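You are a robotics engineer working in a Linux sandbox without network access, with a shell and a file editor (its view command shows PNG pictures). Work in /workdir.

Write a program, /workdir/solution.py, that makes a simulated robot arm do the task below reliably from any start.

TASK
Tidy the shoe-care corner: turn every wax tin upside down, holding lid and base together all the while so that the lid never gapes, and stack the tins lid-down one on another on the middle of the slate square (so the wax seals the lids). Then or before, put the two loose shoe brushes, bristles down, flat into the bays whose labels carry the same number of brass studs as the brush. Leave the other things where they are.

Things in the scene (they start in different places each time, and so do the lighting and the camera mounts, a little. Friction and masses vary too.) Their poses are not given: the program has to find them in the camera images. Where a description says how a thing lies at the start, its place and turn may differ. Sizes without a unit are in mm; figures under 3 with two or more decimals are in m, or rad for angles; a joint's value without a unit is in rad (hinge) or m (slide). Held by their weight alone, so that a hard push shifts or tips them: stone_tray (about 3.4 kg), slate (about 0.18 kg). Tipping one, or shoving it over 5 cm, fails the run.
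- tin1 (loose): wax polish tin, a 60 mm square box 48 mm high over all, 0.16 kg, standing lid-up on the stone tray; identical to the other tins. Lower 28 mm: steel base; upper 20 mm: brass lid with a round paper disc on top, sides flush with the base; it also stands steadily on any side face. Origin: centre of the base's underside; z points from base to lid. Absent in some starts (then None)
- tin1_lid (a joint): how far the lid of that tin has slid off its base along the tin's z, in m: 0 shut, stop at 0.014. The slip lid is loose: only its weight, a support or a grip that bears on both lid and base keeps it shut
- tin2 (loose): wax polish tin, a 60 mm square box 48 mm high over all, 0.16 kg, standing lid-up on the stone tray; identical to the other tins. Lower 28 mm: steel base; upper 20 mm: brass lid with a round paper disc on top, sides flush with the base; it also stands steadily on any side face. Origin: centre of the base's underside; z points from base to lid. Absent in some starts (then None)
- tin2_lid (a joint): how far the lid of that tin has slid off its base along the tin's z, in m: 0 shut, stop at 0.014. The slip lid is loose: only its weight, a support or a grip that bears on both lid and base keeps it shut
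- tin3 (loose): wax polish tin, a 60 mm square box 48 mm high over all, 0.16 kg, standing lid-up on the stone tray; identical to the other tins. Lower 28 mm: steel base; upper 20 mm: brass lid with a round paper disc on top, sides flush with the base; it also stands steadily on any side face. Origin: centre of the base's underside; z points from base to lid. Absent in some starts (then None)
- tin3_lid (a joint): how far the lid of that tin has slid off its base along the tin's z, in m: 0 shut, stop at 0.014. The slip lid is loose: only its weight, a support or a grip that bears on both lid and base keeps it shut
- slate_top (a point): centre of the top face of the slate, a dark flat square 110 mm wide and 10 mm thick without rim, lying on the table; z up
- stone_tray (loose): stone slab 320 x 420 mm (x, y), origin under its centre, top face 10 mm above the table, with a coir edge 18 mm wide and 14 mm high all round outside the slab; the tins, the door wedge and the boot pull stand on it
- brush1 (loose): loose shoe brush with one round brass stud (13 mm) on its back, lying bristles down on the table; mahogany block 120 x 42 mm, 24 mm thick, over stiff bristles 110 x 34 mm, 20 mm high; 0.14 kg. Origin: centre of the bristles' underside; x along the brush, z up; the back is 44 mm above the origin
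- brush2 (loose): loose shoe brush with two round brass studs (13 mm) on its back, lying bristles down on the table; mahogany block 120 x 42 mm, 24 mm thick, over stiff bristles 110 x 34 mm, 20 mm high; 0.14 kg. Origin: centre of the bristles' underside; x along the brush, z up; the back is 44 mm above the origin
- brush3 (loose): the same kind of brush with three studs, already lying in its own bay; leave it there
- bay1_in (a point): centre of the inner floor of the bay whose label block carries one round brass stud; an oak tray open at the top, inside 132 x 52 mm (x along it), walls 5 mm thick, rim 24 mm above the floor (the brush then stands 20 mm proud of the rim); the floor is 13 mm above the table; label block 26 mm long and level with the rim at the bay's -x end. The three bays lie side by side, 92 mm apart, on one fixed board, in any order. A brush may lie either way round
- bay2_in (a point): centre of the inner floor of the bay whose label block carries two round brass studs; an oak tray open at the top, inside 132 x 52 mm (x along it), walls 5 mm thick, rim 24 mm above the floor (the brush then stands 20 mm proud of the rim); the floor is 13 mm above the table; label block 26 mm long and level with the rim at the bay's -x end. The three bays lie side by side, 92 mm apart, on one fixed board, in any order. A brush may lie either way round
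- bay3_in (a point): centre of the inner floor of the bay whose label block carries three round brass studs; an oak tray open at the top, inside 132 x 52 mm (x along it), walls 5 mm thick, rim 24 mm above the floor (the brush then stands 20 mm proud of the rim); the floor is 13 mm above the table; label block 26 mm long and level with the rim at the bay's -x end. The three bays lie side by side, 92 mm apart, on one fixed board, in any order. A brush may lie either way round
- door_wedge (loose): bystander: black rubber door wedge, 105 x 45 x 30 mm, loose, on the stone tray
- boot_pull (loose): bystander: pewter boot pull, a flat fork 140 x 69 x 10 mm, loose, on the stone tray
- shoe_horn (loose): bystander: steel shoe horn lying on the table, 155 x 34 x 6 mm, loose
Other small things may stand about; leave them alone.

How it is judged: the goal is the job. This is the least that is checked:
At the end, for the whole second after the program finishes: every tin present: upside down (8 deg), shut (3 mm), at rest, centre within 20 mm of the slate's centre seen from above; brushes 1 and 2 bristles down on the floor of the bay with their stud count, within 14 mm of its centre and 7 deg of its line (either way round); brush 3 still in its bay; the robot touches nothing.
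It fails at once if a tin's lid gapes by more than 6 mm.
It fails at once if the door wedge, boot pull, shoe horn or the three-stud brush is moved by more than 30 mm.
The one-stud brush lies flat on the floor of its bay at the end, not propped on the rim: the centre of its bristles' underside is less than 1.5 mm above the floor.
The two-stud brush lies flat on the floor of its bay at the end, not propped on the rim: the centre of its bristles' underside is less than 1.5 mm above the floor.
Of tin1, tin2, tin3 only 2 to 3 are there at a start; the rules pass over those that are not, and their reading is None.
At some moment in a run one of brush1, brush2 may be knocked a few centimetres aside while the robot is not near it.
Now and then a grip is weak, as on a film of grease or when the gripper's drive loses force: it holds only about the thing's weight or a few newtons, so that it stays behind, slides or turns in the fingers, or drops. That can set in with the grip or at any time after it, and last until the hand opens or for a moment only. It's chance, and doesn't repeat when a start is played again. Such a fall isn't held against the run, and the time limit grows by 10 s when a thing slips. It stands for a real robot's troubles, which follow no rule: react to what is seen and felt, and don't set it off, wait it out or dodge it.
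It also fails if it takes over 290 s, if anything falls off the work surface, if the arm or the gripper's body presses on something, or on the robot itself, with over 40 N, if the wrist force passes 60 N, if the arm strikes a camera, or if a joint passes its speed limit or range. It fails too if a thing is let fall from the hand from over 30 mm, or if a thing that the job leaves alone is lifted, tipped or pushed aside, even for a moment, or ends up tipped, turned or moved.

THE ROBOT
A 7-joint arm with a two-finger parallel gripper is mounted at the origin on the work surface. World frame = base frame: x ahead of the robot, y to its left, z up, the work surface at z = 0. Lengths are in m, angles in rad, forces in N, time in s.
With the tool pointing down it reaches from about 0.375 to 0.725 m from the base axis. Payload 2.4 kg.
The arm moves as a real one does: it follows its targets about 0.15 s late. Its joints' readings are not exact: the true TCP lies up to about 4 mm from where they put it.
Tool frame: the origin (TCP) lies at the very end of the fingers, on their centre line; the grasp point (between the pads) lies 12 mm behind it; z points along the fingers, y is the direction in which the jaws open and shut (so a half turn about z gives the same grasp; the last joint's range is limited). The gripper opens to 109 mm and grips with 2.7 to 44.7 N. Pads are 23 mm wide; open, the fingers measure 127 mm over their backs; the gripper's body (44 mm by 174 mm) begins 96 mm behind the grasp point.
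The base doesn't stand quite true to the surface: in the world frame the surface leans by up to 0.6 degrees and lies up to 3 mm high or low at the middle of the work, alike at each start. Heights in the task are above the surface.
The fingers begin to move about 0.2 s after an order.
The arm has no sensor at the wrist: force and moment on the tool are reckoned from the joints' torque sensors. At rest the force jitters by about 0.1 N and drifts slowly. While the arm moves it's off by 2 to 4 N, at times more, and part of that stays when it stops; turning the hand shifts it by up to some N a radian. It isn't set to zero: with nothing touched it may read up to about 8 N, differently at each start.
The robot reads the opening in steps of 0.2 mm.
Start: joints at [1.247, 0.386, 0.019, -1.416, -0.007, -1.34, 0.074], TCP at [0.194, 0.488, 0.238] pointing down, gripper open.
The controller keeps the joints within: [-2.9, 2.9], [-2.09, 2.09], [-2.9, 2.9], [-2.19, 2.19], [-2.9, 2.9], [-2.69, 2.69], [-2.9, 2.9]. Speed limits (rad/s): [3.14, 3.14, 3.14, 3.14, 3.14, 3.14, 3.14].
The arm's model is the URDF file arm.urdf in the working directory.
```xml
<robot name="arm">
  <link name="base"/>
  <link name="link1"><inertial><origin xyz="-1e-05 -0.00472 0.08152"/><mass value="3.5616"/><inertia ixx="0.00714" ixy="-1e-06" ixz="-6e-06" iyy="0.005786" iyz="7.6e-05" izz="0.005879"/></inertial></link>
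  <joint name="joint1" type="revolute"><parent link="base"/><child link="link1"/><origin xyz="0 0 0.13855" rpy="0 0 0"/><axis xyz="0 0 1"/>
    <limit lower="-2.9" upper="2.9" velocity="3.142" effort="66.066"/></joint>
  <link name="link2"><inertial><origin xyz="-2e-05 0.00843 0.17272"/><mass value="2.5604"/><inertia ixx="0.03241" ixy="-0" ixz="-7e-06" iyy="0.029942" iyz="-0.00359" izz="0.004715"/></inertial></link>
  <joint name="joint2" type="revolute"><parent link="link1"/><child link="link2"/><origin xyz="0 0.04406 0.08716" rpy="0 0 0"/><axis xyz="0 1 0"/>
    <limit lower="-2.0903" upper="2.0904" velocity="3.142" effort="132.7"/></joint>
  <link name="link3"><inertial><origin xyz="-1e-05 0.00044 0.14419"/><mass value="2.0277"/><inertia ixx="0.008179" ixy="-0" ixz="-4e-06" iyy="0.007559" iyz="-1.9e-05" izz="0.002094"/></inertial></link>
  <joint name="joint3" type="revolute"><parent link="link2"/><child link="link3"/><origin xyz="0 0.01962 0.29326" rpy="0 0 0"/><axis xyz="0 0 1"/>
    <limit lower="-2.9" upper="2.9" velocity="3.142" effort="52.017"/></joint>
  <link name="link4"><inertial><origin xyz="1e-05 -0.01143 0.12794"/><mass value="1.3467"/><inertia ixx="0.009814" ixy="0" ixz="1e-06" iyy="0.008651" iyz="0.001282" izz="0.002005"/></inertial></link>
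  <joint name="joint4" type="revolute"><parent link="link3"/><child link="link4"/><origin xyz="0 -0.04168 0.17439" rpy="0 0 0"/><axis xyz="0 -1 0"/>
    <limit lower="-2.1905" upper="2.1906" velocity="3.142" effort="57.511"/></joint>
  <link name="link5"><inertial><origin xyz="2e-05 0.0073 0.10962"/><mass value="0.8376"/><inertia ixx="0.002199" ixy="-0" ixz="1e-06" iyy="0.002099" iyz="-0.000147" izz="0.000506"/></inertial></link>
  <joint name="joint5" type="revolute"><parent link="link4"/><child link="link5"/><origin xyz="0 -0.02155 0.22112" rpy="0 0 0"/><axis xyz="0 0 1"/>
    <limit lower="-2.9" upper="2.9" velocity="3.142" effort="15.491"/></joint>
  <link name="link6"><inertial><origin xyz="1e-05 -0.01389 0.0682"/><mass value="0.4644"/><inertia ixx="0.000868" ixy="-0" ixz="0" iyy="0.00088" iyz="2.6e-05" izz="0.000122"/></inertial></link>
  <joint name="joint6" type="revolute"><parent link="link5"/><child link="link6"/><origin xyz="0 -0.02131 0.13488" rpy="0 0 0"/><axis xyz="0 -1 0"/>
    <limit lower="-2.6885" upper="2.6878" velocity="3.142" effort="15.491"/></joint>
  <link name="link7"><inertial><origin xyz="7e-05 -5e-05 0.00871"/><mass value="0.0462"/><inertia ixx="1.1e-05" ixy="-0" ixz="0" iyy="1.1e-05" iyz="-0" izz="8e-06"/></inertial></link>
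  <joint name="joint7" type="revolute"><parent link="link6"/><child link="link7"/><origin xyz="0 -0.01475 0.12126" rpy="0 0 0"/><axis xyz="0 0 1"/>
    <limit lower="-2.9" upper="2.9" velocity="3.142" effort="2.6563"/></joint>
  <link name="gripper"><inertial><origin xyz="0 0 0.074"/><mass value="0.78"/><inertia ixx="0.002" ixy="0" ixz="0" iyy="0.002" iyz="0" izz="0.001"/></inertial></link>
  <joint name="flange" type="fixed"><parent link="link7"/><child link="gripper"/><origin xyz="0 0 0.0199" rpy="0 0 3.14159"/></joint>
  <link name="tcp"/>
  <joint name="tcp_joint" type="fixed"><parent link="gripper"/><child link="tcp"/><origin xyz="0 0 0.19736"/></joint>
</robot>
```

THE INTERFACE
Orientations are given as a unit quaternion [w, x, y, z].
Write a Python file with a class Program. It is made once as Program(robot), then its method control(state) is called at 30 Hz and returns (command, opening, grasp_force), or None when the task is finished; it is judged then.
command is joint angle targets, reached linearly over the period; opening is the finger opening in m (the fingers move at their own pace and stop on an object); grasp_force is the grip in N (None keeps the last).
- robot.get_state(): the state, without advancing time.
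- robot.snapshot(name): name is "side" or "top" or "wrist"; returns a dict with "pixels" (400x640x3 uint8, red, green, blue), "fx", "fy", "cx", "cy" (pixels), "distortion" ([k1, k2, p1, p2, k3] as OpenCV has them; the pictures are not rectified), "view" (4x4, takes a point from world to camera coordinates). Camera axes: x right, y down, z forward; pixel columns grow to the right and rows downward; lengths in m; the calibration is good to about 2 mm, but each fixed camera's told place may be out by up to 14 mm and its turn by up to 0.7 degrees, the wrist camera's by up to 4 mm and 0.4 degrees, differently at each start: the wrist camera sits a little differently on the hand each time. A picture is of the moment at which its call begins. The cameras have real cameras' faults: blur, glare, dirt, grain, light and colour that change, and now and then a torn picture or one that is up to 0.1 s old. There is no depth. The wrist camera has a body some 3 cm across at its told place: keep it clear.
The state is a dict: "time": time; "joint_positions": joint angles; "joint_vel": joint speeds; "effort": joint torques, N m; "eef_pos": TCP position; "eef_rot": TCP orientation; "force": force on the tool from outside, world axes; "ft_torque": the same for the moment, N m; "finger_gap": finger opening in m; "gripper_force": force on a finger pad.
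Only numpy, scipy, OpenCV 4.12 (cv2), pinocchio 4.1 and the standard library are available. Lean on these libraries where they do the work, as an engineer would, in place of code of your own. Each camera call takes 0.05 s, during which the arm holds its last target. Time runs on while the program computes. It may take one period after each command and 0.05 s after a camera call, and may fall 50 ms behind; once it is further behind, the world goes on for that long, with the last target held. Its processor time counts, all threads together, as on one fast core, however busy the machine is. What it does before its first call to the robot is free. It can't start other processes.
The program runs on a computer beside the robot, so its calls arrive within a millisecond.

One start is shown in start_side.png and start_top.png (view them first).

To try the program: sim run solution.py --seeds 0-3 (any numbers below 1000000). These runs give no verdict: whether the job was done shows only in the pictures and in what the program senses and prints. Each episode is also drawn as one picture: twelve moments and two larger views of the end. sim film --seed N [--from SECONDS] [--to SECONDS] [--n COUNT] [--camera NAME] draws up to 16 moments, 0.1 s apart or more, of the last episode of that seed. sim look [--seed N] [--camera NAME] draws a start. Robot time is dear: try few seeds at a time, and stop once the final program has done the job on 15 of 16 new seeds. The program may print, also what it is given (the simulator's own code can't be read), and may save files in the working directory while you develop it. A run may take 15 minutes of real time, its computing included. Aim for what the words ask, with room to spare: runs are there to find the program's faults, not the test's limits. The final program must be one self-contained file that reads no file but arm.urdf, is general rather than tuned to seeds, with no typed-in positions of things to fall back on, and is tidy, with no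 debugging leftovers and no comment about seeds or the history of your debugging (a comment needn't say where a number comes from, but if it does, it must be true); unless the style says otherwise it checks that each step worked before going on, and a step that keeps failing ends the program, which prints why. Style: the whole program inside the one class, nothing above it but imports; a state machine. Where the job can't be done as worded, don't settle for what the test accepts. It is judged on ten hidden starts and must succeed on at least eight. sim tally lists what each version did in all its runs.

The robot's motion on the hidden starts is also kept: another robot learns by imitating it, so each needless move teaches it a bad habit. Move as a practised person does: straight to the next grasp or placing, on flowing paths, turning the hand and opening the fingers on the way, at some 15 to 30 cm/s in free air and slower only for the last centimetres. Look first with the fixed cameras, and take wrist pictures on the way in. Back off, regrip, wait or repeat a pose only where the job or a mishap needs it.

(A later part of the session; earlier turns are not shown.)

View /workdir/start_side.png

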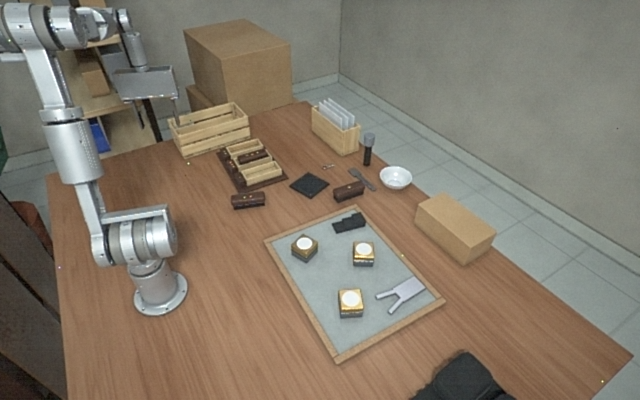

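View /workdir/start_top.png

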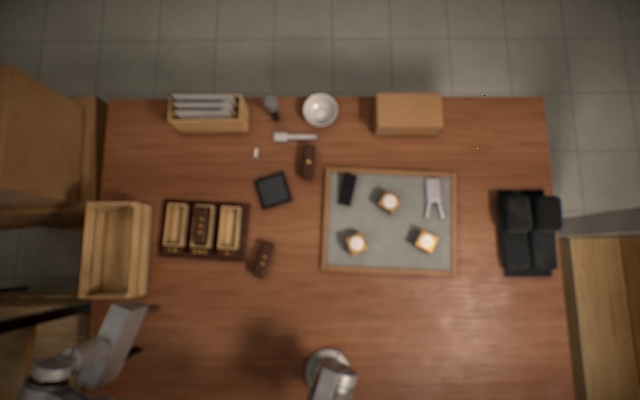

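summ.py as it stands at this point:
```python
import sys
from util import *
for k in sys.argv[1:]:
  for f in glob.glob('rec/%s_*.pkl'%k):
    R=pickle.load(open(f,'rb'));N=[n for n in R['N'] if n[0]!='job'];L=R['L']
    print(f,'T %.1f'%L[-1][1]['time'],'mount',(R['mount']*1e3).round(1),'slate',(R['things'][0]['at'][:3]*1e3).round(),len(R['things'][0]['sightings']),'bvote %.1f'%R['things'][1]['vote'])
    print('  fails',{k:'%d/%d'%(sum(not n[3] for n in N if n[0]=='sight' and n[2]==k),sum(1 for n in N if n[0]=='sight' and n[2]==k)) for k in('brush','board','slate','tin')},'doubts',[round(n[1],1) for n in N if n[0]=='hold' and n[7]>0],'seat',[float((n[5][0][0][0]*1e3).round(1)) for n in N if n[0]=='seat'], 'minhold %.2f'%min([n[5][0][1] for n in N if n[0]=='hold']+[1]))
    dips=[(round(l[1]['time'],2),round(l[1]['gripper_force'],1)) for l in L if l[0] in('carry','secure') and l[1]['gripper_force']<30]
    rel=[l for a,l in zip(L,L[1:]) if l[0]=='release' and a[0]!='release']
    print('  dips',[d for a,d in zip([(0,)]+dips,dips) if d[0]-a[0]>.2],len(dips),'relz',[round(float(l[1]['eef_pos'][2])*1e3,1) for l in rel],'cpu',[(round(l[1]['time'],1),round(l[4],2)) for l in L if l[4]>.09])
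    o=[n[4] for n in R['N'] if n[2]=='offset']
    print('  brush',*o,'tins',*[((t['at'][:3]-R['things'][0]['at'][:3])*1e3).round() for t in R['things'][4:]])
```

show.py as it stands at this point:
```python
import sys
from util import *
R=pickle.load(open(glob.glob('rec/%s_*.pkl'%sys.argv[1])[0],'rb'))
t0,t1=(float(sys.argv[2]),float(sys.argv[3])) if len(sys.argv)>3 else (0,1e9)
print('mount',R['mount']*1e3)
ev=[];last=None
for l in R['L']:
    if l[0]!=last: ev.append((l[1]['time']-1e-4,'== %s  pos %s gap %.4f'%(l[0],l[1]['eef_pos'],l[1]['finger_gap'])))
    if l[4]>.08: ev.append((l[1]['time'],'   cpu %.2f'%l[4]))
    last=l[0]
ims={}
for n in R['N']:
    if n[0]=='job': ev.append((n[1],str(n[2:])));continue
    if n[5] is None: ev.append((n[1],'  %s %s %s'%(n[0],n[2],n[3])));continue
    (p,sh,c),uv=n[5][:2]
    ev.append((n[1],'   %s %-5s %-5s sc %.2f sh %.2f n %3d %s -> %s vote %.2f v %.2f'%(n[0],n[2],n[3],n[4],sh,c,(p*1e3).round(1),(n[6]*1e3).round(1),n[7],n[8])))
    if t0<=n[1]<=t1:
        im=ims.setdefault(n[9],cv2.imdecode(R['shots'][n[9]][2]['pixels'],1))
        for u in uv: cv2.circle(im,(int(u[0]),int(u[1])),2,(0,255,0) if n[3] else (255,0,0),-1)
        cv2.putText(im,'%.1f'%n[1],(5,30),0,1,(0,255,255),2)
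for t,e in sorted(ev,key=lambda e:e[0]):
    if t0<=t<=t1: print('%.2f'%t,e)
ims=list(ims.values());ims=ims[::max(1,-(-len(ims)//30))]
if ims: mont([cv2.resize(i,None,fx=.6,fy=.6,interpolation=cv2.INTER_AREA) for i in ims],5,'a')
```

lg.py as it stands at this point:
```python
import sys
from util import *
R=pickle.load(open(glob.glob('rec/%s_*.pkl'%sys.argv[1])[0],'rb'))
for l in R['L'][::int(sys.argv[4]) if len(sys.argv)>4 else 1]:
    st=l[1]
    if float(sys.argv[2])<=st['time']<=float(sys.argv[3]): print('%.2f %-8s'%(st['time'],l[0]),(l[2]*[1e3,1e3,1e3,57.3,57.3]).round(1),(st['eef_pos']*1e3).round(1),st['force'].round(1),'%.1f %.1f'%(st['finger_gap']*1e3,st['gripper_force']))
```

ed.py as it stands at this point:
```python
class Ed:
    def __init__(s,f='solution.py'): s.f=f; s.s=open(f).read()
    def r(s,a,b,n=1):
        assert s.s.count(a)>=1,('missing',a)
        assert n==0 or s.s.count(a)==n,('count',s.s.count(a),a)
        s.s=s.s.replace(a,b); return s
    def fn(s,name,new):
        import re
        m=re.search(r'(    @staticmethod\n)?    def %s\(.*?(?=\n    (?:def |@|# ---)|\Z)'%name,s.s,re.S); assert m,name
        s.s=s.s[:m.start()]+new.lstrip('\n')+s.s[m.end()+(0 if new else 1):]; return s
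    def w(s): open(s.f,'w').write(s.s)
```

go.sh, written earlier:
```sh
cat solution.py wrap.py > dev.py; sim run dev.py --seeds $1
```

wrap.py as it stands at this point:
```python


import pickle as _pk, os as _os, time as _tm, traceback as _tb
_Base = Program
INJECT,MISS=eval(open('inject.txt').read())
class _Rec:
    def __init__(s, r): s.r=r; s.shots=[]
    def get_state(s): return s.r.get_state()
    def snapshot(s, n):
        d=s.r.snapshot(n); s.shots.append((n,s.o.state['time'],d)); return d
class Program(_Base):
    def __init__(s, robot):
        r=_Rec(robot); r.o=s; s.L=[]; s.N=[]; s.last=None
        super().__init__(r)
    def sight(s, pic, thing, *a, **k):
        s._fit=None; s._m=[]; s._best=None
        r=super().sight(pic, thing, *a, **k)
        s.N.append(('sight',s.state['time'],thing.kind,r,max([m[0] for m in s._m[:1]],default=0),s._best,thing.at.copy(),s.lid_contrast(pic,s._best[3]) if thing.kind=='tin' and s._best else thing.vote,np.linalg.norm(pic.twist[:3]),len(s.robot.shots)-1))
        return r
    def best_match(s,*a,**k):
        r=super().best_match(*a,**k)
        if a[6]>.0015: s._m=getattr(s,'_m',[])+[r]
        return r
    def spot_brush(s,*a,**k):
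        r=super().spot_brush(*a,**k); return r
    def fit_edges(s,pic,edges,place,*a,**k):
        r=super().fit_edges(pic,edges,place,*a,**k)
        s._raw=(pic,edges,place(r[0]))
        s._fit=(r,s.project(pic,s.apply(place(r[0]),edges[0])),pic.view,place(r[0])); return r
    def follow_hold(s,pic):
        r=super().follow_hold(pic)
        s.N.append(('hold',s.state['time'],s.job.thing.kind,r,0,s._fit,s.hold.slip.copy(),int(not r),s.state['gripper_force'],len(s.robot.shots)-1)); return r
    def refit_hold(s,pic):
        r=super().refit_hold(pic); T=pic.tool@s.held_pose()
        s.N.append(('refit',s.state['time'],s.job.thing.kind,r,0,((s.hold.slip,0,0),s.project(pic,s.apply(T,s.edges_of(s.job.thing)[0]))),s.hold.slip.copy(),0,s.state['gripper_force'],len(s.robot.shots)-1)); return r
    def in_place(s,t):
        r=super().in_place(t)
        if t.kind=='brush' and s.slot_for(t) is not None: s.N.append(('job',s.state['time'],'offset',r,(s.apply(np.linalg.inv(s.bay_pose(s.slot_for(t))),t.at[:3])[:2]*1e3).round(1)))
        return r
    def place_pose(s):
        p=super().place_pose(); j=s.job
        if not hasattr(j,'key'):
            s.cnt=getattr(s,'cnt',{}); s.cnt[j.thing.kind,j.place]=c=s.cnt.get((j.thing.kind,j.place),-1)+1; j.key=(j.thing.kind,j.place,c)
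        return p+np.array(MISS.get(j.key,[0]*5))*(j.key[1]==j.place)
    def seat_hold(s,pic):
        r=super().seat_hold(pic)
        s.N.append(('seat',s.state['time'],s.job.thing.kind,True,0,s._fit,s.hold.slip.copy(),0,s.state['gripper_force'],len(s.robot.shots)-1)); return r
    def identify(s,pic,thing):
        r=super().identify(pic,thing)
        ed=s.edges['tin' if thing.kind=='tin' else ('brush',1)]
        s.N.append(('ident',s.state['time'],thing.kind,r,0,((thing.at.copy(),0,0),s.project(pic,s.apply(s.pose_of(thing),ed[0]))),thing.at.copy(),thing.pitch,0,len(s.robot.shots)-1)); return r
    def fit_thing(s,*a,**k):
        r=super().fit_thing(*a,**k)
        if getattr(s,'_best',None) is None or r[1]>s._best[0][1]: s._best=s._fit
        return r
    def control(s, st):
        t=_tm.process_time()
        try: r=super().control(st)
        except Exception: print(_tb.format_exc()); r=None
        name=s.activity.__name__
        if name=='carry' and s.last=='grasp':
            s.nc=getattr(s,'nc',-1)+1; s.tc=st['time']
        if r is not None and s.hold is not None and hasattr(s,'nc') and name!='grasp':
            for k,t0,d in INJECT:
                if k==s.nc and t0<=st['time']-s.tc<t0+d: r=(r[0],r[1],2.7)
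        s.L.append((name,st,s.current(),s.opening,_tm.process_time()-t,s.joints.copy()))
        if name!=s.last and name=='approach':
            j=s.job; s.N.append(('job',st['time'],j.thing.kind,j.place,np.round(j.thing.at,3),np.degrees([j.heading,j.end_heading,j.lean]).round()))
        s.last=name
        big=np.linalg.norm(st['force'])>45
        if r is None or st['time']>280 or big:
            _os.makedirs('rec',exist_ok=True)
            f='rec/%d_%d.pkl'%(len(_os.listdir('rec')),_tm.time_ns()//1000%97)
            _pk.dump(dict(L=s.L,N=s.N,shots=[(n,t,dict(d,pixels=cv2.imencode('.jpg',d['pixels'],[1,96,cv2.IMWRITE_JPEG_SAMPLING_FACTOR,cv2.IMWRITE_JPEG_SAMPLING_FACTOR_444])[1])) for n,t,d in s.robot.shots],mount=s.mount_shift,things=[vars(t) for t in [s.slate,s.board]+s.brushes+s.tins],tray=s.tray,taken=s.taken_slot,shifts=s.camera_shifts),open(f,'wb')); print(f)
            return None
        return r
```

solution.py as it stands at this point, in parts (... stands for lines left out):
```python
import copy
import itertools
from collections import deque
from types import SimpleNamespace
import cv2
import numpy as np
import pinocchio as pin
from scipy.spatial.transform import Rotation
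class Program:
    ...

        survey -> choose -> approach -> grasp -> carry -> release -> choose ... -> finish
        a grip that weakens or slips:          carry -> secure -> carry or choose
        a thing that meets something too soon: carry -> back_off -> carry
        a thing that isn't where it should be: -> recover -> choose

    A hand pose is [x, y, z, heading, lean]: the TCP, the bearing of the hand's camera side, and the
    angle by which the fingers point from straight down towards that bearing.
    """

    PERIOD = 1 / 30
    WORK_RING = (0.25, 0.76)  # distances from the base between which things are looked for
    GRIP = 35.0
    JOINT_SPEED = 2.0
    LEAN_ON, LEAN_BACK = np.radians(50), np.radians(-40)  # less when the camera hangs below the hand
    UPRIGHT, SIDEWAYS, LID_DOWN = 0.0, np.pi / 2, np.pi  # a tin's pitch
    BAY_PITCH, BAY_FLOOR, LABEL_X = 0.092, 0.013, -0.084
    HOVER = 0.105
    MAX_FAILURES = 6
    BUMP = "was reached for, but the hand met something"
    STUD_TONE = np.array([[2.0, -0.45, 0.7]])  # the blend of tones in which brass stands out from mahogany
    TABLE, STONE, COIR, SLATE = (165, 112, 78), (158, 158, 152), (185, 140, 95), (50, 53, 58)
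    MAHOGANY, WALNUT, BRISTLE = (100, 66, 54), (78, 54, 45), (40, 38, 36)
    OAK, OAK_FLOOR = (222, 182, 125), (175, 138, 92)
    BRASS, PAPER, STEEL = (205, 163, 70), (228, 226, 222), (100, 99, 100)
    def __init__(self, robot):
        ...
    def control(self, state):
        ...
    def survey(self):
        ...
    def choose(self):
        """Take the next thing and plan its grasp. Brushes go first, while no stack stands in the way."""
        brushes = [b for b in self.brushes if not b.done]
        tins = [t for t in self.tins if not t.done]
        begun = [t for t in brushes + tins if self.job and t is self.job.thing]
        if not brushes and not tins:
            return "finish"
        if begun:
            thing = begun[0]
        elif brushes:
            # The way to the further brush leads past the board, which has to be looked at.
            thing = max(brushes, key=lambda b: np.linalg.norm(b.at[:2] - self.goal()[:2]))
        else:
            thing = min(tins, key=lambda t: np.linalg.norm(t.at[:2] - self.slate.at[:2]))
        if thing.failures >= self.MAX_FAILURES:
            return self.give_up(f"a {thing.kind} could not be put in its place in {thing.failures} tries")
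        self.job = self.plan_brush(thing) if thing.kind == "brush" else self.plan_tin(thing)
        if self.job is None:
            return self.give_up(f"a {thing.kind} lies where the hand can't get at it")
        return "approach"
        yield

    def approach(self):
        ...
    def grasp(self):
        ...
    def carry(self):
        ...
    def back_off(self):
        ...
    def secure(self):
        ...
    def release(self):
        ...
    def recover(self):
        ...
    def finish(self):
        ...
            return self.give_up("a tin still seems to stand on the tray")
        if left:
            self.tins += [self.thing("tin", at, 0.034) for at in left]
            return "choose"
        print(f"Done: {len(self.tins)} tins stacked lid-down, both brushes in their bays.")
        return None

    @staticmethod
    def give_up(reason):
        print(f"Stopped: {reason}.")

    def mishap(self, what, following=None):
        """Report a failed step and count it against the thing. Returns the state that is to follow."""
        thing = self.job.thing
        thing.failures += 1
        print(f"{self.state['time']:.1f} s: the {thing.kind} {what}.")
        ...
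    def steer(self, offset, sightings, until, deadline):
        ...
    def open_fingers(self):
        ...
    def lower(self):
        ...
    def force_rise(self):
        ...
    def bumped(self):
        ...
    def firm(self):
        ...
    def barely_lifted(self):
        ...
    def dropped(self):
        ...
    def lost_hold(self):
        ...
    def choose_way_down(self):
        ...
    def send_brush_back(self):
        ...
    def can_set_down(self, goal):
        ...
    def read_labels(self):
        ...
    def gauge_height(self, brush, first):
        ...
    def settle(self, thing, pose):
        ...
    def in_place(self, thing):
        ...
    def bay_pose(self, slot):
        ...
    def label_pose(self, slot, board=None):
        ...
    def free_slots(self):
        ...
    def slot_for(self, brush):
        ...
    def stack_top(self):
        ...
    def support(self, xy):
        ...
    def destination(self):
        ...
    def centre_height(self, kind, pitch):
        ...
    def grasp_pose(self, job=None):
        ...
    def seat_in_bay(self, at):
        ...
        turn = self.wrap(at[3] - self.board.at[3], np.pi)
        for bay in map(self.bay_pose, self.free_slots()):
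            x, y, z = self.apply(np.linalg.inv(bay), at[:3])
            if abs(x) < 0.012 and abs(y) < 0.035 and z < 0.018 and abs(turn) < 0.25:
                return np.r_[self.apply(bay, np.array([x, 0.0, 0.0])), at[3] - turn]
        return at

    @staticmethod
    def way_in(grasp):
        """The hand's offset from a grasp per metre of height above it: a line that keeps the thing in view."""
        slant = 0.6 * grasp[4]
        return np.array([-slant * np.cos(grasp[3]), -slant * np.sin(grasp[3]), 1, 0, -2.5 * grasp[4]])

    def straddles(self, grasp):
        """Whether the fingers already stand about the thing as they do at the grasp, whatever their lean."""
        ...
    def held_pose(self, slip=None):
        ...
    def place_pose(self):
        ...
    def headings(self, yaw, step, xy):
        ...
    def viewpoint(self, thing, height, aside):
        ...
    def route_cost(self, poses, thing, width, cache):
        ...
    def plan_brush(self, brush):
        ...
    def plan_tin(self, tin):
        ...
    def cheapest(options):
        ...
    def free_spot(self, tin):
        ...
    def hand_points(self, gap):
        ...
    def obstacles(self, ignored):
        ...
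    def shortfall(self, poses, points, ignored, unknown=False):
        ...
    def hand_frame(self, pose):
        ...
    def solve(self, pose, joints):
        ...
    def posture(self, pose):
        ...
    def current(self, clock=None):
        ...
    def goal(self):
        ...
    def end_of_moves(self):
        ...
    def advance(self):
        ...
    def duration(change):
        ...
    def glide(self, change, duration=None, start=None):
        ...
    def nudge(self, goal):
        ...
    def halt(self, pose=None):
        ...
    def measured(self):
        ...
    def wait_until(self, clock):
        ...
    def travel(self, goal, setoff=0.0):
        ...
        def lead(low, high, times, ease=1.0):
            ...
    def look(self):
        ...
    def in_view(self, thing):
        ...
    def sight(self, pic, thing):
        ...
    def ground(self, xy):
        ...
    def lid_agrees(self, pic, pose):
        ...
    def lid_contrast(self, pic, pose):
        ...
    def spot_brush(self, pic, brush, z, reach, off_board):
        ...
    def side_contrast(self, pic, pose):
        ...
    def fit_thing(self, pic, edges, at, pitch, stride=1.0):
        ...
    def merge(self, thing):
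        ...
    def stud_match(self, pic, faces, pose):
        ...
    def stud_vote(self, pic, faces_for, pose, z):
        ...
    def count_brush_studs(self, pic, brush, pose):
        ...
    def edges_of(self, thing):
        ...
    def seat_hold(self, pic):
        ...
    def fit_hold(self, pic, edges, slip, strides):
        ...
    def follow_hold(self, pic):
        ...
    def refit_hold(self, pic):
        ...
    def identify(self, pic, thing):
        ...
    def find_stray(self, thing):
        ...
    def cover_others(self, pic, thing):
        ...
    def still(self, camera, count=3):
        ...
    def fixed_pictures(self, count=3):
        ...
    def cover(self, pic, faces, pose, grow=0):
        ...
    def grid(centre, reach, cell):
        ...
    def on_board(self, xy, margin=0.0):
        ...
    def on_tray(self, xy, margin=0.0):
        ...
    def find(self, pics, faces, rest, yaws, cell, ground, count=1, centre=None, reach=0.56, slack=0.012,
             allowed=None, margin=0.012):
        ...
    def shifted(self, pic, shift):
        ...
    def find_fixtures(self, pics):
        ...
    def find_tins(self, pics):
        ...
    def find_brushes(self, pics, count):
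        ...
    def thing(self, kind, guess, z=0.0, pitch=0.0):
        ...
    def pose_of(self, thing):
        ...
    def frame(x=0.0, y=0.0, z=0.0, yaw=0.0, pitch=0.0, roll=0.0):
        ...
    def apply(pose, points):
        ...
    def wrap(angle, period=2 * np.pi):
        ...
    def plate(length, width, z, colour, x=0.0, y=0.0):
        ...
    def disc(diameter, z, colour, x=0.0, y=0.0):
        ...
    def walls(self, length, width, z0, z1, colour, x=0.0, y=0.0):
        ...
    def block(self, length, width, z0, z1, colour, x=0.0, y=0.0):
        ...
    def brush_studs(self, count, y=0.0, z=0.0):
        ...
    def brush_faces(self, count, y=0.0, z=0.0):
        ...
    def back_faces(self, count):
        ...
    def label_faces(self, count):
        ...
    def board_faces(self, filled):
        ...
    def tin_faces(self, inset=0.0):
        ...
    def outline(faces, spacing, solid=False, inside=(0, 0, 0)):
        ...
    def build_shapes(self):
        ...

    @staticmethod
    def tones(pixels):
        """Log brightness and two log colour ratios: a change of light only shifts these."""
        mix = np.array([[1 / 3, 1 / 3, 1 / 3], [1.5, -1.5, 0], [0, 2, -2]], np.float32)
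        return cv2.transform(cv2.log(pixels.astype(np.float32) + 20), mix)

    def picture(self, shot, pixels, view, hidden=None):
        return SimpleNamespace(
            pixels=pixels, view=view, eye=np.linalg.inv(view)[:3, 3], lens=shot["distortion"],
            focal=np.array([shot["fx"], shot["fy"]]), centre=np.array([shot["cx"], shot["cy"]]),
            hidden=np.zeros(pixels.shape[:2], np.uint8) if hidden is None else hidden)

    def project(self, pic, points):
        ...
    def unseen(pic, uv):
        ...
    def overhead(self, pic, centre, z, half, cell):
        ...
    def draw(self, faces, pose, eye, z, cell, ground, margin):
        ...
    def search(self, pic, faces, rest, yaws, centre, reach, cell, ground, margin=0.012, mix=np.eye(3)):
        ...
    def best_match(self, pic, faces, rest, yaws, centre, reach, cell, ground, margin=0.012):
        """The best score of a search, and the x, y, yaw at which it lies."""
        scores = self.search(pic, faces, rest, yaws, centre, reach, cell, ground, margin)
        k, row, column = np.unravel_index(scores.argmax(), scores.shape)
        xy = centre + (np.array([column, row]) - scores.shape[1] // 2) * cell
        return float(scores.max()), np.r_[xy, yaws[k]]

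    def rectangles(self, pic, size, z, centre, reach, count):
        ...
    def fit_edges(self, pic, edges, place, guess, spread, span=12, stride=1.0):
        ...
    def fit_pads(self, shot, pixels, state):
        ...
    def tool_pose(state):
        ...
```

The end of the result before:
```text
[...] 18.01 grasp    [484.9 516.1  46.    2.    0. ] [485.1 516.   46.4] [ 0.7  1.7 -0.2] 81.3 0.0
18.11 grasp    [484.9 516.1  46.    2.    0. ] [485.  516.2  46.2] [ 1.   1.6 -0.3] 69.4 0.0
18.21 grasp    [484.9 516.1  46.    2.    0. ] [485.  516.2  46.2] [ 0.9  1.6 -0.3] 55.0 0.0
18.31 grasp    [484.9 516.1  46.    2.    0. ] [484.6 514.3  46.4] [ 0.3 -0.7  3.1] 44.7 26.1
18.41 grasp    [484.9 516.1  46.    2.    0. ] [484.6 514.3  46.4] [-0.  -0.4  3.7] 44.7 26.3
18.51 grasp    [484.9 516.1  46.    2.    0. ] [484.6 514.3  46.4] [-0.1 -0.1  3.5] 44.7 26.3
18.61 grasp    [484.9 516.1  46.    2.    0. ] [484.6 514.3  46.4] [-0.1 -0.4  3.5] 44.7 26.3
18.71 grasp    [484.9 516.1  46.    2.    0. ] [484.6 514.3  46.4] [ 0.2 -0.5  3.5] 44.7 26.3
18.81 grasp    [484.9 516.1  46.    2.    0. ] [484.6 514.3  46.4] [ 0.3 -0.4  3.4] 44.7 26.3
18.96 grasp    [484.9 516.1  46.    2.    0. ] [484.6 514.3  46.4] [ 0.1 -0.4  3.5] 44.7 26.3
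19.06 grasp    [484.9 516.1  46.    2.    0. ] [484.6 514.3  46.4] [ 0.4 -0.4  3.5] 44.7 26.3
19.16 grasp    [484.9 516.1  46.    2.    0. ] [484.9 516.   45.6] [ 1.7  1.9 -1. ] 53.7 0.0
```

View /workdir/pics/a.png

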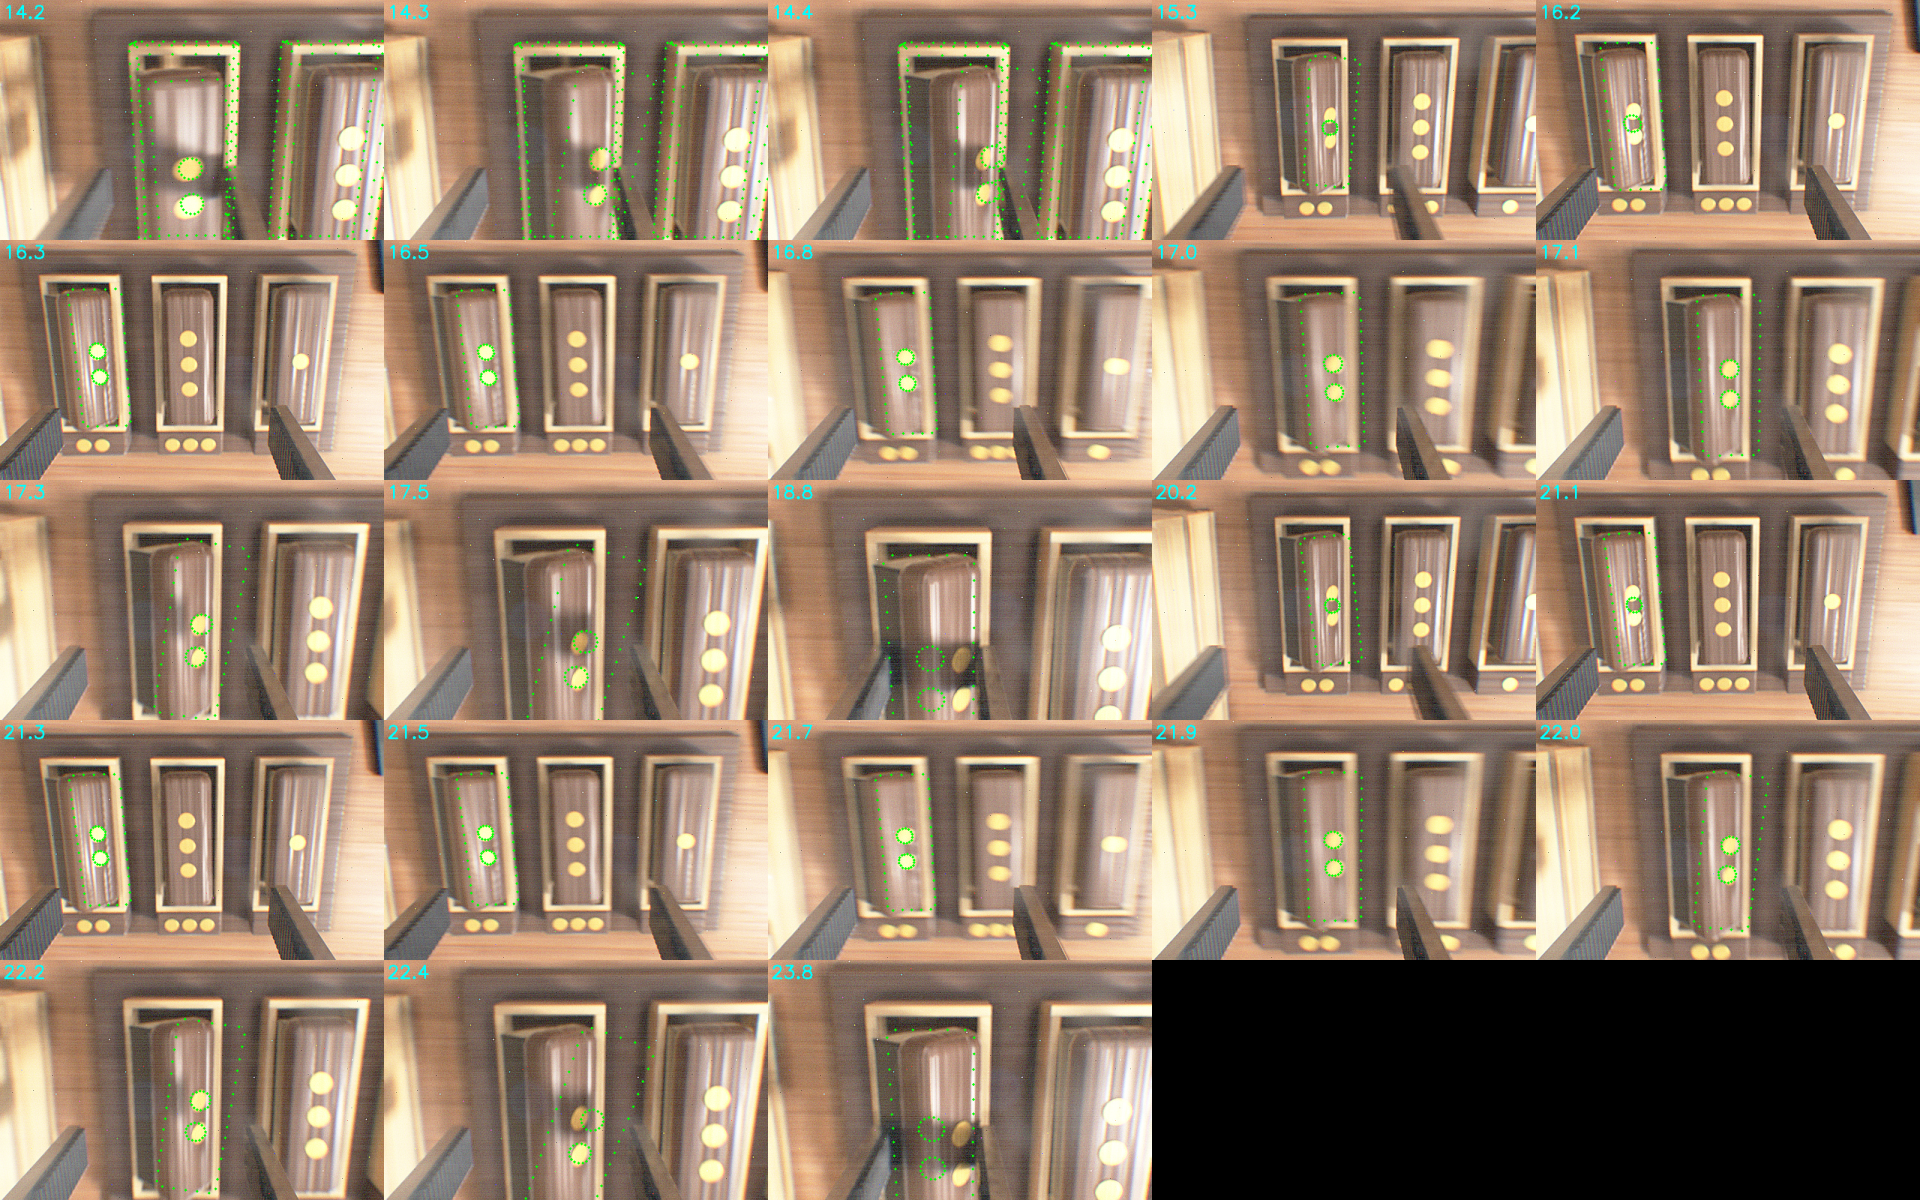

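```bash
cd /workdir && echo "[],{('brush','bay',0):[0,.0065,0,0,0],('tin','stack',0):[-.13,0,-.01,.3,0],('tin','spot',1):[.02,0,.018,.5,0]}" > inject.txt; sh go.sh 14; python summ.py 25
```

```text
seed 14: ran (46.72 s, 1.75 s of it while the program computed)
  peaks (forces smoothed over 0.04 s; joint_speed as a share of its limit): {'wrist_N': 8.36, 'joint_speed': 0.77}
  printed:
    26.4 s: the tin is not seen in its place.
    38.4 s: the tin was lowered without its support being felt.
    Done: 2 tins stacked lid-down, both brushes in their bays.
    rec/25_93.pkl
seed 14 drawn, picture: /workdir/pics/film_40_14.png
1 run
rec/25_93.pkl T 45.0 mount [-2.2  0.9 -1.5] slate [615. 211.   0.] 10 bvote 3.7
  fails {'brush': '0/13', 'board': '2/14', 'slate': '0/10', 'tin': '0/27'} doubts [] seat [-0.3, -0.0, 0.4, -0.1, 0.4, 0.8, 0.4] minhold 0.81
  dips [(30.47, 26.2)] 4 relz [49.1, 47.2, 34.4, 14.0, 25.8, 39.6, 72.4] cpu [(0.0, 1.71), (27.7, 0.29), (45.0, 0.27)]
  brush [1.5 3.3] [ 0.7 -0.4] tins [-0.  0. 83.] [ 0. -0. 36.]
```

View /workdir/pics/film_40_14.png

```bash
cd /workdir && python show.py 25 6.5 9 | grep -v "sight board"; python lg.py 25 7 8.6 2; python show.py 25 25 46 | grep -v "hold tin   True\|sight .* True"
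```

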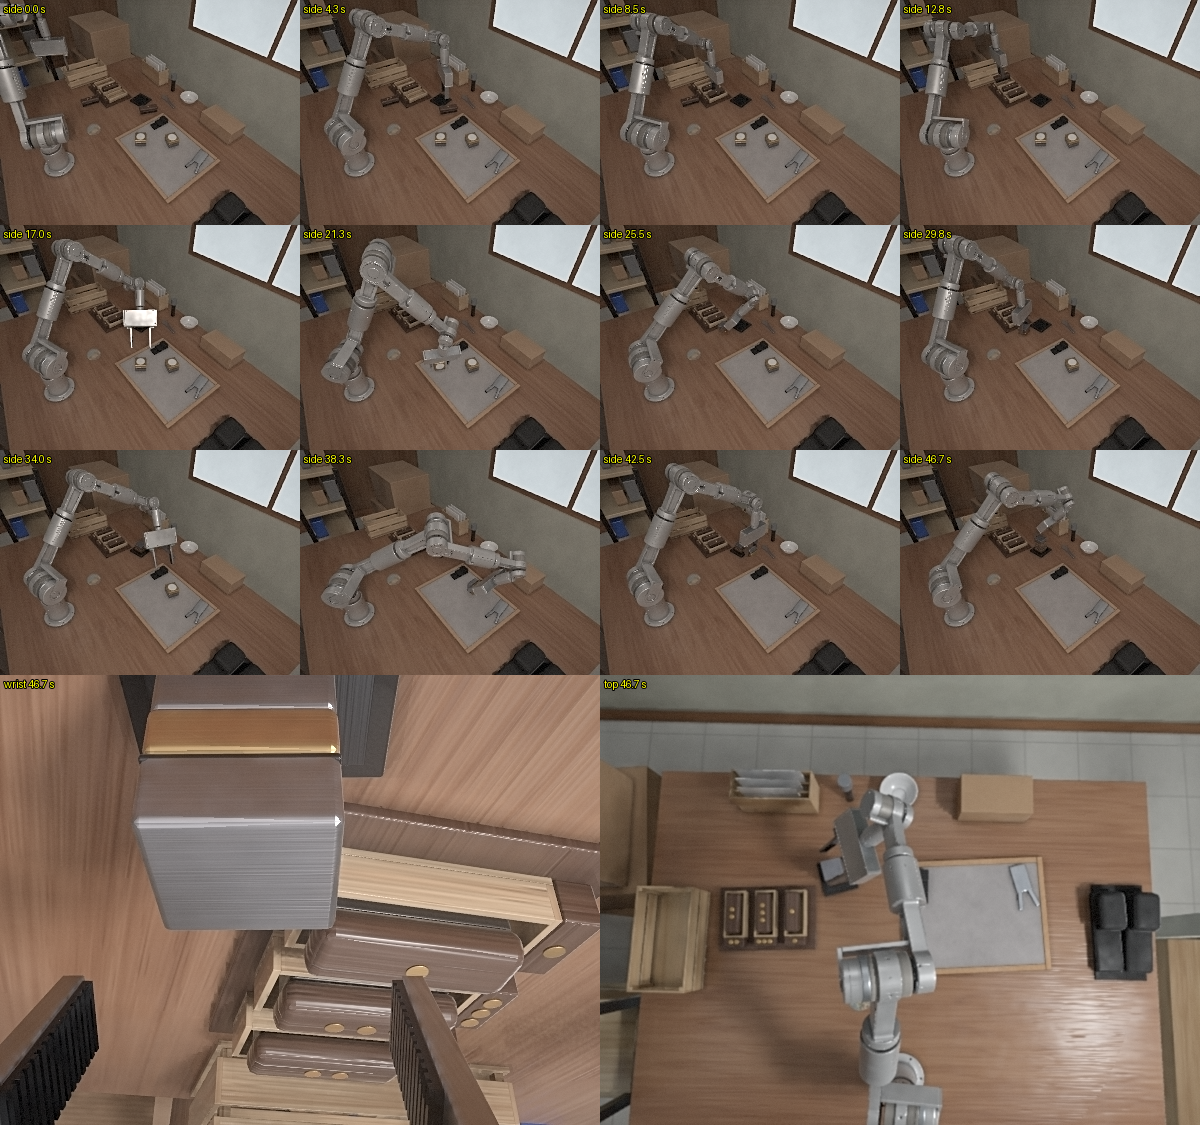

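```text
mount [-2.2026  0.872  -1.5345]
6.62    hold brush True  sc 0.00 sh 0.88 n  32 [ 0.1 -0.  -1.4] -> [-0.3 -0.  -0. ] vote 0.00 v 34.96
6.83    hold brush True  sc 0.00 sh 0.97 n  32 [ 0.3  0.  -1.2] -> [-0.3 -0.  -0. ] vote 0.00 v 34.96
7.05    hold brush True  sc 0.00 sh 0.84 n  32 [ 0.6  0.1 -1.3] -> [-0.3 -0.  -0. ] vote 0.00 v 34.95
7.27    hold brush True  sc 0.00 sh 0.81 n  32 [ 0.4  0.1 -1.3] -> [-0.3 -0.  -0. ] vote 0.00 v 34.95
7.48    hold brush True  sc 0.00 sh 0.84 n  32 [-0.8 -0.4 -5.3] -> [-0.3 -0.  -0. ] vote 0.00 v 34.96
8.17 == release  pos [0.492  0.3372 0.0491] gap 0.0418
8.53 == approach  pos [0.4917 0.338  0.0488] gap 0.0602
8.53    sight brush True  sc 0.00 sh 0.74 n  43 [  491.3   335.5 -3098.7] -> [  491.3   335.5    13.  -3098.7] vote 4.32 v 0.01
8.53 ('offset', np.True_, array([1.5, 3.3]))
8.53 ('brush', 'bay', array([0.305, 0.368, 0.   , 2.88 ]), array([-15.,   2.,   0.]))
7.02 carry    [503.4 307.2  86.1  -0.8   0. ] [520.5 265.7  87.7] [ 0.9  0.5 -2. ] 41.8 35.0
7.13 carry    [497.4 321.7  86.1   0.5   0. ] [508.9 293.2  88.8] [ 0.6  0.7 -2.2] 41.8 35.0
7.20 carry    [494.1 329.7  86.1   1.3   0. ] [504.  306.2  89. ] [ 2.1 -0.4 -1.6] 41.8 35.0
7.27 carry    [490.6 338.1  85.8   2.2   0. ] [499.1 317.4  89. ] [ 1.9  0.6 -1.9] 41.8 35.0
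7.38 carry    [490.  339.5  83.9   2.4   0. ] [492.7 332.3  88.2] [ 1.5  2.  -2. ] 41.8 35.0
7.45 carry    [490.  339.4  78.8   2.5   0. ] [490.9 336.8  87.3] [ 1.4  1.5 -2.3] 41.8 35.0
7.57 carry    [490.1 339.2  71.6   2.5   0. ] [489.7 340.   83.7] [ 1.   1.6 -2.8] 41.8 35.0
7.63 carry    [490.4 339.   66.    2.5   0. ] [491.1 340.9  80.9] [ 1.5  2.2 -2.3] 41.8 35.0
7.70 carry    [490.6 338.8  60.6   2.5   0. ] [491.2 340.3  76. ] [ 1.4  1.3 -2.7] 41.8 35.0
7.77 carry    [490.8 338.8  56.    2.5   0. ] [491.1 339.7  70.2] [ 1.4  1.4 -2.4] 41.8 35.0
7.83 carry    [490.8 338.7  52.5   2.5   0. ] [491.2 339.   64.6] [ 1.   1.3 -2.3] 41.8 35.0
7.90 carry    [490.8 338.7  50.1   2.5   0. ] [491.5 338.3  59.5] [ 1.3  1.4 -1.7] 41.8 35.0
7.97 carry    [490.8 338.7  48.8   2.5   0. ] [491.9 337.5  55.4] [ 1.9  1.6 -2.2] 41.8 35.0
8.03 carry    [490.8 338.7  48.1   2.5   0. ] [491.8 337.3  52.3] [ 1.7  2.3 -1.9] 41.8 35.0
8.10 carry    [490.8 338.7  46.8   2.5   0. ] [491.8 337.3  50.4] [ 1.9  1.8 -1.8] 41.8 35.0
8.17 release  [490.8 338.7  49.1   2.5   0. ] [492.  337.2  49.1] [1.7 1.9 5.3] 41.8 35.0
8.23 release  [490.8 338.7  49.1   2.5   0. ] [492.  337.2  49.1] [2.  1.6 5.2] 41.8 35.0
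8.30 release  [490.8 338.7  49.1   2.5   0. ] [491.9 337.2  49.1] [2.2 1.4 5.3] 41.8 35.0
8.37 release  [490.8 338.7  49.1   2.5   0. ] [491.9 337.2  49.1] [2.2 1.3 5.2] 41.8 35.0
8.43 release  [490.8 338.7  49.1   2.5   0. ] [491.6 337.4  48.8] [ 1.9  1.9 -0.2] 46.8 0.0
8.50 release  [490.8 338.7  49.1   2.5   0. ] [491.5 337.7  48.7] [ 1.8  2.1 -0.2] 55.4 0.0
mount [-2.2026  0.872  -1.5345]
25.92 == release  pos [0.4829 0.2193 0.014 ] gap 0.0598
26.45 == recover  pos [0.4827 0.219  0.0132] gap 0.0857
27.70 == approach  pos [0.527  0.1866 0.1844] gap 0.1089
27.70    cpu 0.29
27.70    ident tin   True  sc 0.00 sh 0.00 n   0 [487.6 214.5  24.  595.6] -> [487.6 214.5  24.  595.6] vote 3.14 v 0.00
27.70 ('tin', 'stack', array([0.488, 0.215, 0.024, 0.596]), array([-56., -73.,   0.]))
29.20 == grasp  pos [0.4878 0.2128 0.0166] gap 0.0859
29.67 == carry  pos [0.4872 0.2131 0.0092] gap 0.0598
29.67    seat tin   True  sc 0.00 sh 0.93 n  46 [0.4] -> [0.4 0.  0. ] vote 0.00 v 34.95
31.62 == release  pos [0.6162 0.2114 0.0258] gap 0.0598
31.98 == approach  pos [0.6158 0.2111 0.0254] gap 0.0782
31.98 ('tin', 'spot', array([ 0.548, -0.205,  0.034,  1.222]), array([-110., -110.,   50.]))
35.17 == grasp  pos [ 0.5517 -0.2161  0.034 ] gap 0.0859
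35.63 == carry  pos [ 0.5507 -0.2188  0.0292] gap 0.0598
35.63    seat tin   True  sc 0.00 sh 1.00 n  52 [0.8] -> [0.5 0.6 0. ] vote 0.00 v 34.97
38.35 == release  pos [ 0.5702 -0.1996  0.0396] gap 0.0598
38.68 == approach  pos [ 0.5693 -0.1996  0.0386] gap 0.0734
38.68 ('tin', 'stack', array([ 0.571, -0.204,  0.04 , -1.42 ]), array([-81., -74.,  50.]))
40.48 == grasp  pos [ 0.5715 -0.2101  0.0301] gap 0.0859
40.95 == carry  pos [ 0.5695 -0.2178  0.0319] gap 0.0598
40.95    seat tin   True  sc 0.00 sh 0.97 n  33 [0.4] -> [0.3 0.3 0. ] vote 0.00 v 34.95
43.83 == release  pos [0.6141 0.2187 0.0724] gap 0.0598
44.20 == finish  pos [0.6133 0.2191 0.0718] gap 0.0782
45.02    cpu 0.27
```

```bash
cd /workdir && echo "[],{}" > inject.txt; awk 'length>120{print NR": "$0}' solution.py; python -m pyflakes solution.py; for f in $(grep -oP '(?<=    def )\w+' solution.py); do c=$(grep -c "\.$f\b" solution.py); [ $c -lt 1 ] && echo unused $f; done; for k in $(grep -oP '\b[A-Z][A-Z_]{3,}\b' solution.py | sort -u); do c=$(grep -c "\b$k\b" solution.py); [ $c -lt 2 ] && echo once $k; done; grep -n "self.picture(\|best_match(\|#" solution.py
```

```text
492:         return self.frame(*(self.board.at if board is None else board)) @ self.frame(self.LABEL_X, slot * self.BAY_PITCH)
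678:         body = [(x, y, z) for x in (-0.022, 0.022) for y in np.linspace(-0.087, 0.087, 5) for z in (-0.108, -0.15, -0.19)]
690:         rows += [(*t.at[:2], 0.043, t.at[2] + self.centre_height("tin", t.pitch)) for t in self.tins if t is not ignored]
888:         fits = [self.fit_thing(pic, edges, np.r_[g[:2], thing.at[2], g[2]], thing.pitch, stride) for g, edges in guesses]
952:             guesses.append((np.r_[middle, brush.at[3] + self.wrap(yaw - brush.at[3], np.pi)], self.edges["brush", count]))
1034:         before, after = (self.project(pic, self.apply(pic.tool @ self.held_pose(s), edges[0])) for s in (hold.slip, slip))
1108:             now, before = ([self.overhead(pic, at[:2], 0.03, 12, 0.004)[0] for pic in p] for p in (pics, self.first_pictures))
1117:                 self.cover(pic, self.faces["tin"] if other.kind == "tin" else self.brush_faces(1), self.pose_of(other), 2)
1334:         lid = np.hstack([self.outline(tin[5:10], 0.004, True, (0, 0, 1)), self.outline(tin[10:], 0.005, False, (0, 0, -1))])
1457:             four = [np.roll(ends, length, 1), np.roll(ends, -length, 1), np.roll(sides, width, 0), np.roll(sides, -width, 0)]
unused __init__
unused control
unused lead
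once BORDER_CONSTANT
once INTER_AREA
once INTER_NEAREST
once LOCAL
once LOCAL_WORLD_ALIGNED
once MORPH_ELLIPSE
31:    WORK_RING = (0.25, 0.76)  # distances from the base between which things are looked for
34:    LEAN_ON, LEAN_BACK = np.radians(50), np.radians(-40)  # less when the camera hangs below the hand
35:    UPRIGHT, SIDEWAYS, LID_DOWN = 0.0, np.pi / 2, np.pi  # a tin's pitch
41:    STUD_TONE = np.array([[2.0, -0.45, 0.7]])  # the blend of tones in which brass stands out from mahogany
53:        self.limits[1][3] = -0.25  # The elbow never straightens.
76:            self.hold.sagged = -self.tool_pose(state)[2, [0, 2]]  # The way down, in the tool's x and z.
86:    # ------------------------------------------------------------------ states
117:            # The way to the further brush leads past the board, which has to be looked at.
142:            if not self.board.sightings:  # The first flight curves over the board, to read its labels.
163:        if job.unsure:  # A brush that lies askew rights itself between the pads.
303:                # A brush is only known to lie flat in its bay when the hand has put it there.
334:    # --------------------------------------------------------- parts of states
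486:    # ---------------------------------------------------------------- planning
699:        if unknown:  # What stands beyond the surveyed things may be tall.
705:    # ------------------------------------------------------------------ motion
823:        # Height that is needed only late is gained on the way.
837:    # ------------------------------------------------------------ wrist camera
847:        pic = self.picture(shot, cv2.medianBlur(shot["pixels"], 3), view)
882:                score, guess = self.best_match(pic, faces, self.frame(z=thing.at[2], pitch=thing.pitch), yaws, centre,
981:        thing.known |= thing.kind != "brush"  # A loose brush may be knocked aside.
1014:            return not job.unsure  # A poor picture alone doesn't undo a grasp that was made in full sight.
1039:            if abs(slip[2] - hold.slip[2]) < 0.02:  # So small a turn is not told apart from a shift.
1119:    # ----------------------------------------------------------- fixed cameras
1128:        return [self.shifted(self.picture(shot, pixels, shot["view"]), shift)
1230:    # ------------------------------------------------------------------ shapes
1350:    # ---------------------------------------------------------------- pictures
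1425:            # A striped extra channel sets a floor under the contrast, so that bare wood grain scores low.
1434:    def best_match(self, pic, faces, rest, yaws, centre, reach, cell, ground, margin=0.012):
1480:        # A rounded edge between two visible faces has no sharp place in the picture.
1518:        pic = self.picture(shot, pixels, shot["view"])
```

```bash
cd /workdir && cat > e3.py <<'E'
from ed import Ed
e=Ed()
e.r('''        return self.frame(*(self.board.at if board is None else board)) @ self.frame(self.LABEL_X, slot * self.BAY_PITCH)''',
'''        board = self.board.at if board is None else board
        return self.frame(*board) @ self.frame(self.LABEL_X, slot * self.BAY_PITCH)''')
e.r('''        body = [(x, y, z) for x in (-0.022, 0.022) for y in np.linspace(-0.087, 0.087, 5) for z in (-0.108, -0.15, -0.19)]''',
'''        body = list(itertools.product((-0.022, 0.022), np.linspace(-0.087, 0.087, 5), (-0.108, -0.15, -0.19)))''')
e.r('''self.centre_height("tin", t.pitch)) for t in self.tins if t is not ignored]''','''self.centre_height("tin", t.pitch))
                 for t in self.tins if t is not ignored]''')
e.r('''thing.pitch, stride) for g, edges in guesses]''','''thing.pitch, stride)
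                for g, edges in guesses]''')
e.r('''            guesses.append((np.r_[middle, brush.at[3] + self.wrap(yaw - brush.at[3], np.pi)], self.edges["brush", count]))''',
'''            yaw = brush.at[3] + self.wrap(yaw - brush.at[3], np.pi)
            guesses.append((np.r_[middle, yaw], self.edges["brush", count]))''')
e.r('''edges[0])) for s in (hold.slip, slip))''','''edges[0]))
                         for s in (hold.slip, slip))''')
e.r('''[0] for pic in p] for p in (pics, self.first_pictures))''','''[0] for pic in pair]
                           for pair in (pics, self.first_pictures))''')
e.r('''                self.cover(pic, self.faces["tin"] if other.kind == "tin" else self.brush_faces(1), self.pose_of(other), 2)''',
'''                faces = self.faces["tin"] if other.kind == "tin" else self.brush_faces(1)
                self.cover(pic, faces, self.pose_of(other), 2)''')
e.r('''True, (0, 0, 1)), self.outline(tin[10:]''','''True, (0, 0, 1)),
                         self.outline(tin[10:]''')
e.r('''np.roll(ends, -length, 1), np.roll(sides''','''np.roll(ends, -length, 1),
                    np.roll(sides''')
e.r('''    def picture(self, shot, pixels, view, hidden=None):
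''','''    @staticmethod
    def picture(shot, pixels, view):
''')
e.r('np.uint8) if hidden is None else hidden)','np.uint8))')
e.r('''def best_match(self, pic, faces, rest, yaws, centre, reach, cell, ground, margin=0.012):''','''def best_match(self, pic, faces, rest, yaws, centre, reach, cell, ground):''')
e.r('''        scores = self.search(pic, faces, rest, yaws, centre, reach, cell, ground, margin)
        k, row''','''        scores = self.search(pic, faces, rest, yaws, centre, reach, cell, ground)
        k, row''')
e.r('''        return "approach"
        yield
''','''        return "approach"
''')
e.r('''while no stack stands in the way."""
''','''while no stack stands in the way."""
        yield from ()  # This state needs no control period of its own.
''')
e.r('np.radians(-40)  # less when the camera hangs below the hand','np.radians(-40)  # the hand\'s lean before and after a quarter turn')
e.r('# A brush that lies askew rights itself between the pads.','# A brush that lies a little askew needs time to right itself between the pads.')
e.r('''    angle by which the fingers point from straight down towards that bearing.
''','''    angle by which the fingers point from straight down towards that bearing.

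    self.job is the transfer in hand: the thing, its grasp, its place ("bay", "stack", or a "spot" on
    the table or tray), and by how much the thing's height is unsure. self.hold is how it sits in the hand.
''')
e.w()
s=open('wrap.py').read()
s=s.replace("        s.last=name\n","        s.last=name\n").replace("    def seat_hold(s,pic):","""    def find_brushes(s,pics,count):
        r=super().find_brushes(pics,count)
        if count==2 and 'knock' in MISS:
            for f,d in zip(r,MISS['knock']): f[1][:]+=d
        return r
    def seat_hold(s,pic):""")
open('wrap.py','w').write(s)
E
python e3.py; awk 'length>120{print NR": "$0}' solution.py; python -m pyflakes solution.py; echo "[],{'knock':[[.035,-.035,.5],[-.03,-.04,-.5]]}" > inject.txt; sh go.sh 16; echo "[],{}" > inject.txt; python summ.py 26
```

```text
seed 16: ran (52.11 s, 1.26 s of it while the program computed)
  peaks (forces smoothed over 0.04 s; joint_speed as a share of its limit): {'wrist_N': 6.94, 'joint_speed': 0.83}
  printed:
    Done: 3 tins stacked lid-down, both brushes in their bays.
    rec/26_78.pkl
seed 16 drawn, picture: /workdir/pics/film_41_16.png
1 run
rec/26_78.pkl T 50.4 mount [-2.7 -0.5 -2.8] slate [518.  96.   0.] 9 bvote -1.7
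  fails {'brush': '0/12', 'board': '5/27', 'slate': '1/10', 'tin': '0/26'} doubts [] seat [-0.7, -0.0, 0.5, 0.3, 0.6, 1.2, 1.1, 0.3] minhold 0.73
  dips [] 0 relz [45.1, 47.4, 33.8, 24.6, 34.4, 70.7, 34.9, 119.4] cpu [(0.0, 1.72), (50.4, 0.28)]
  brush [ 0.6 -1.2] [-0.5 -0. ] tins [  0.  -1. 131.] [ 2.  0. 81.] [ 0. -1. 35.]
```

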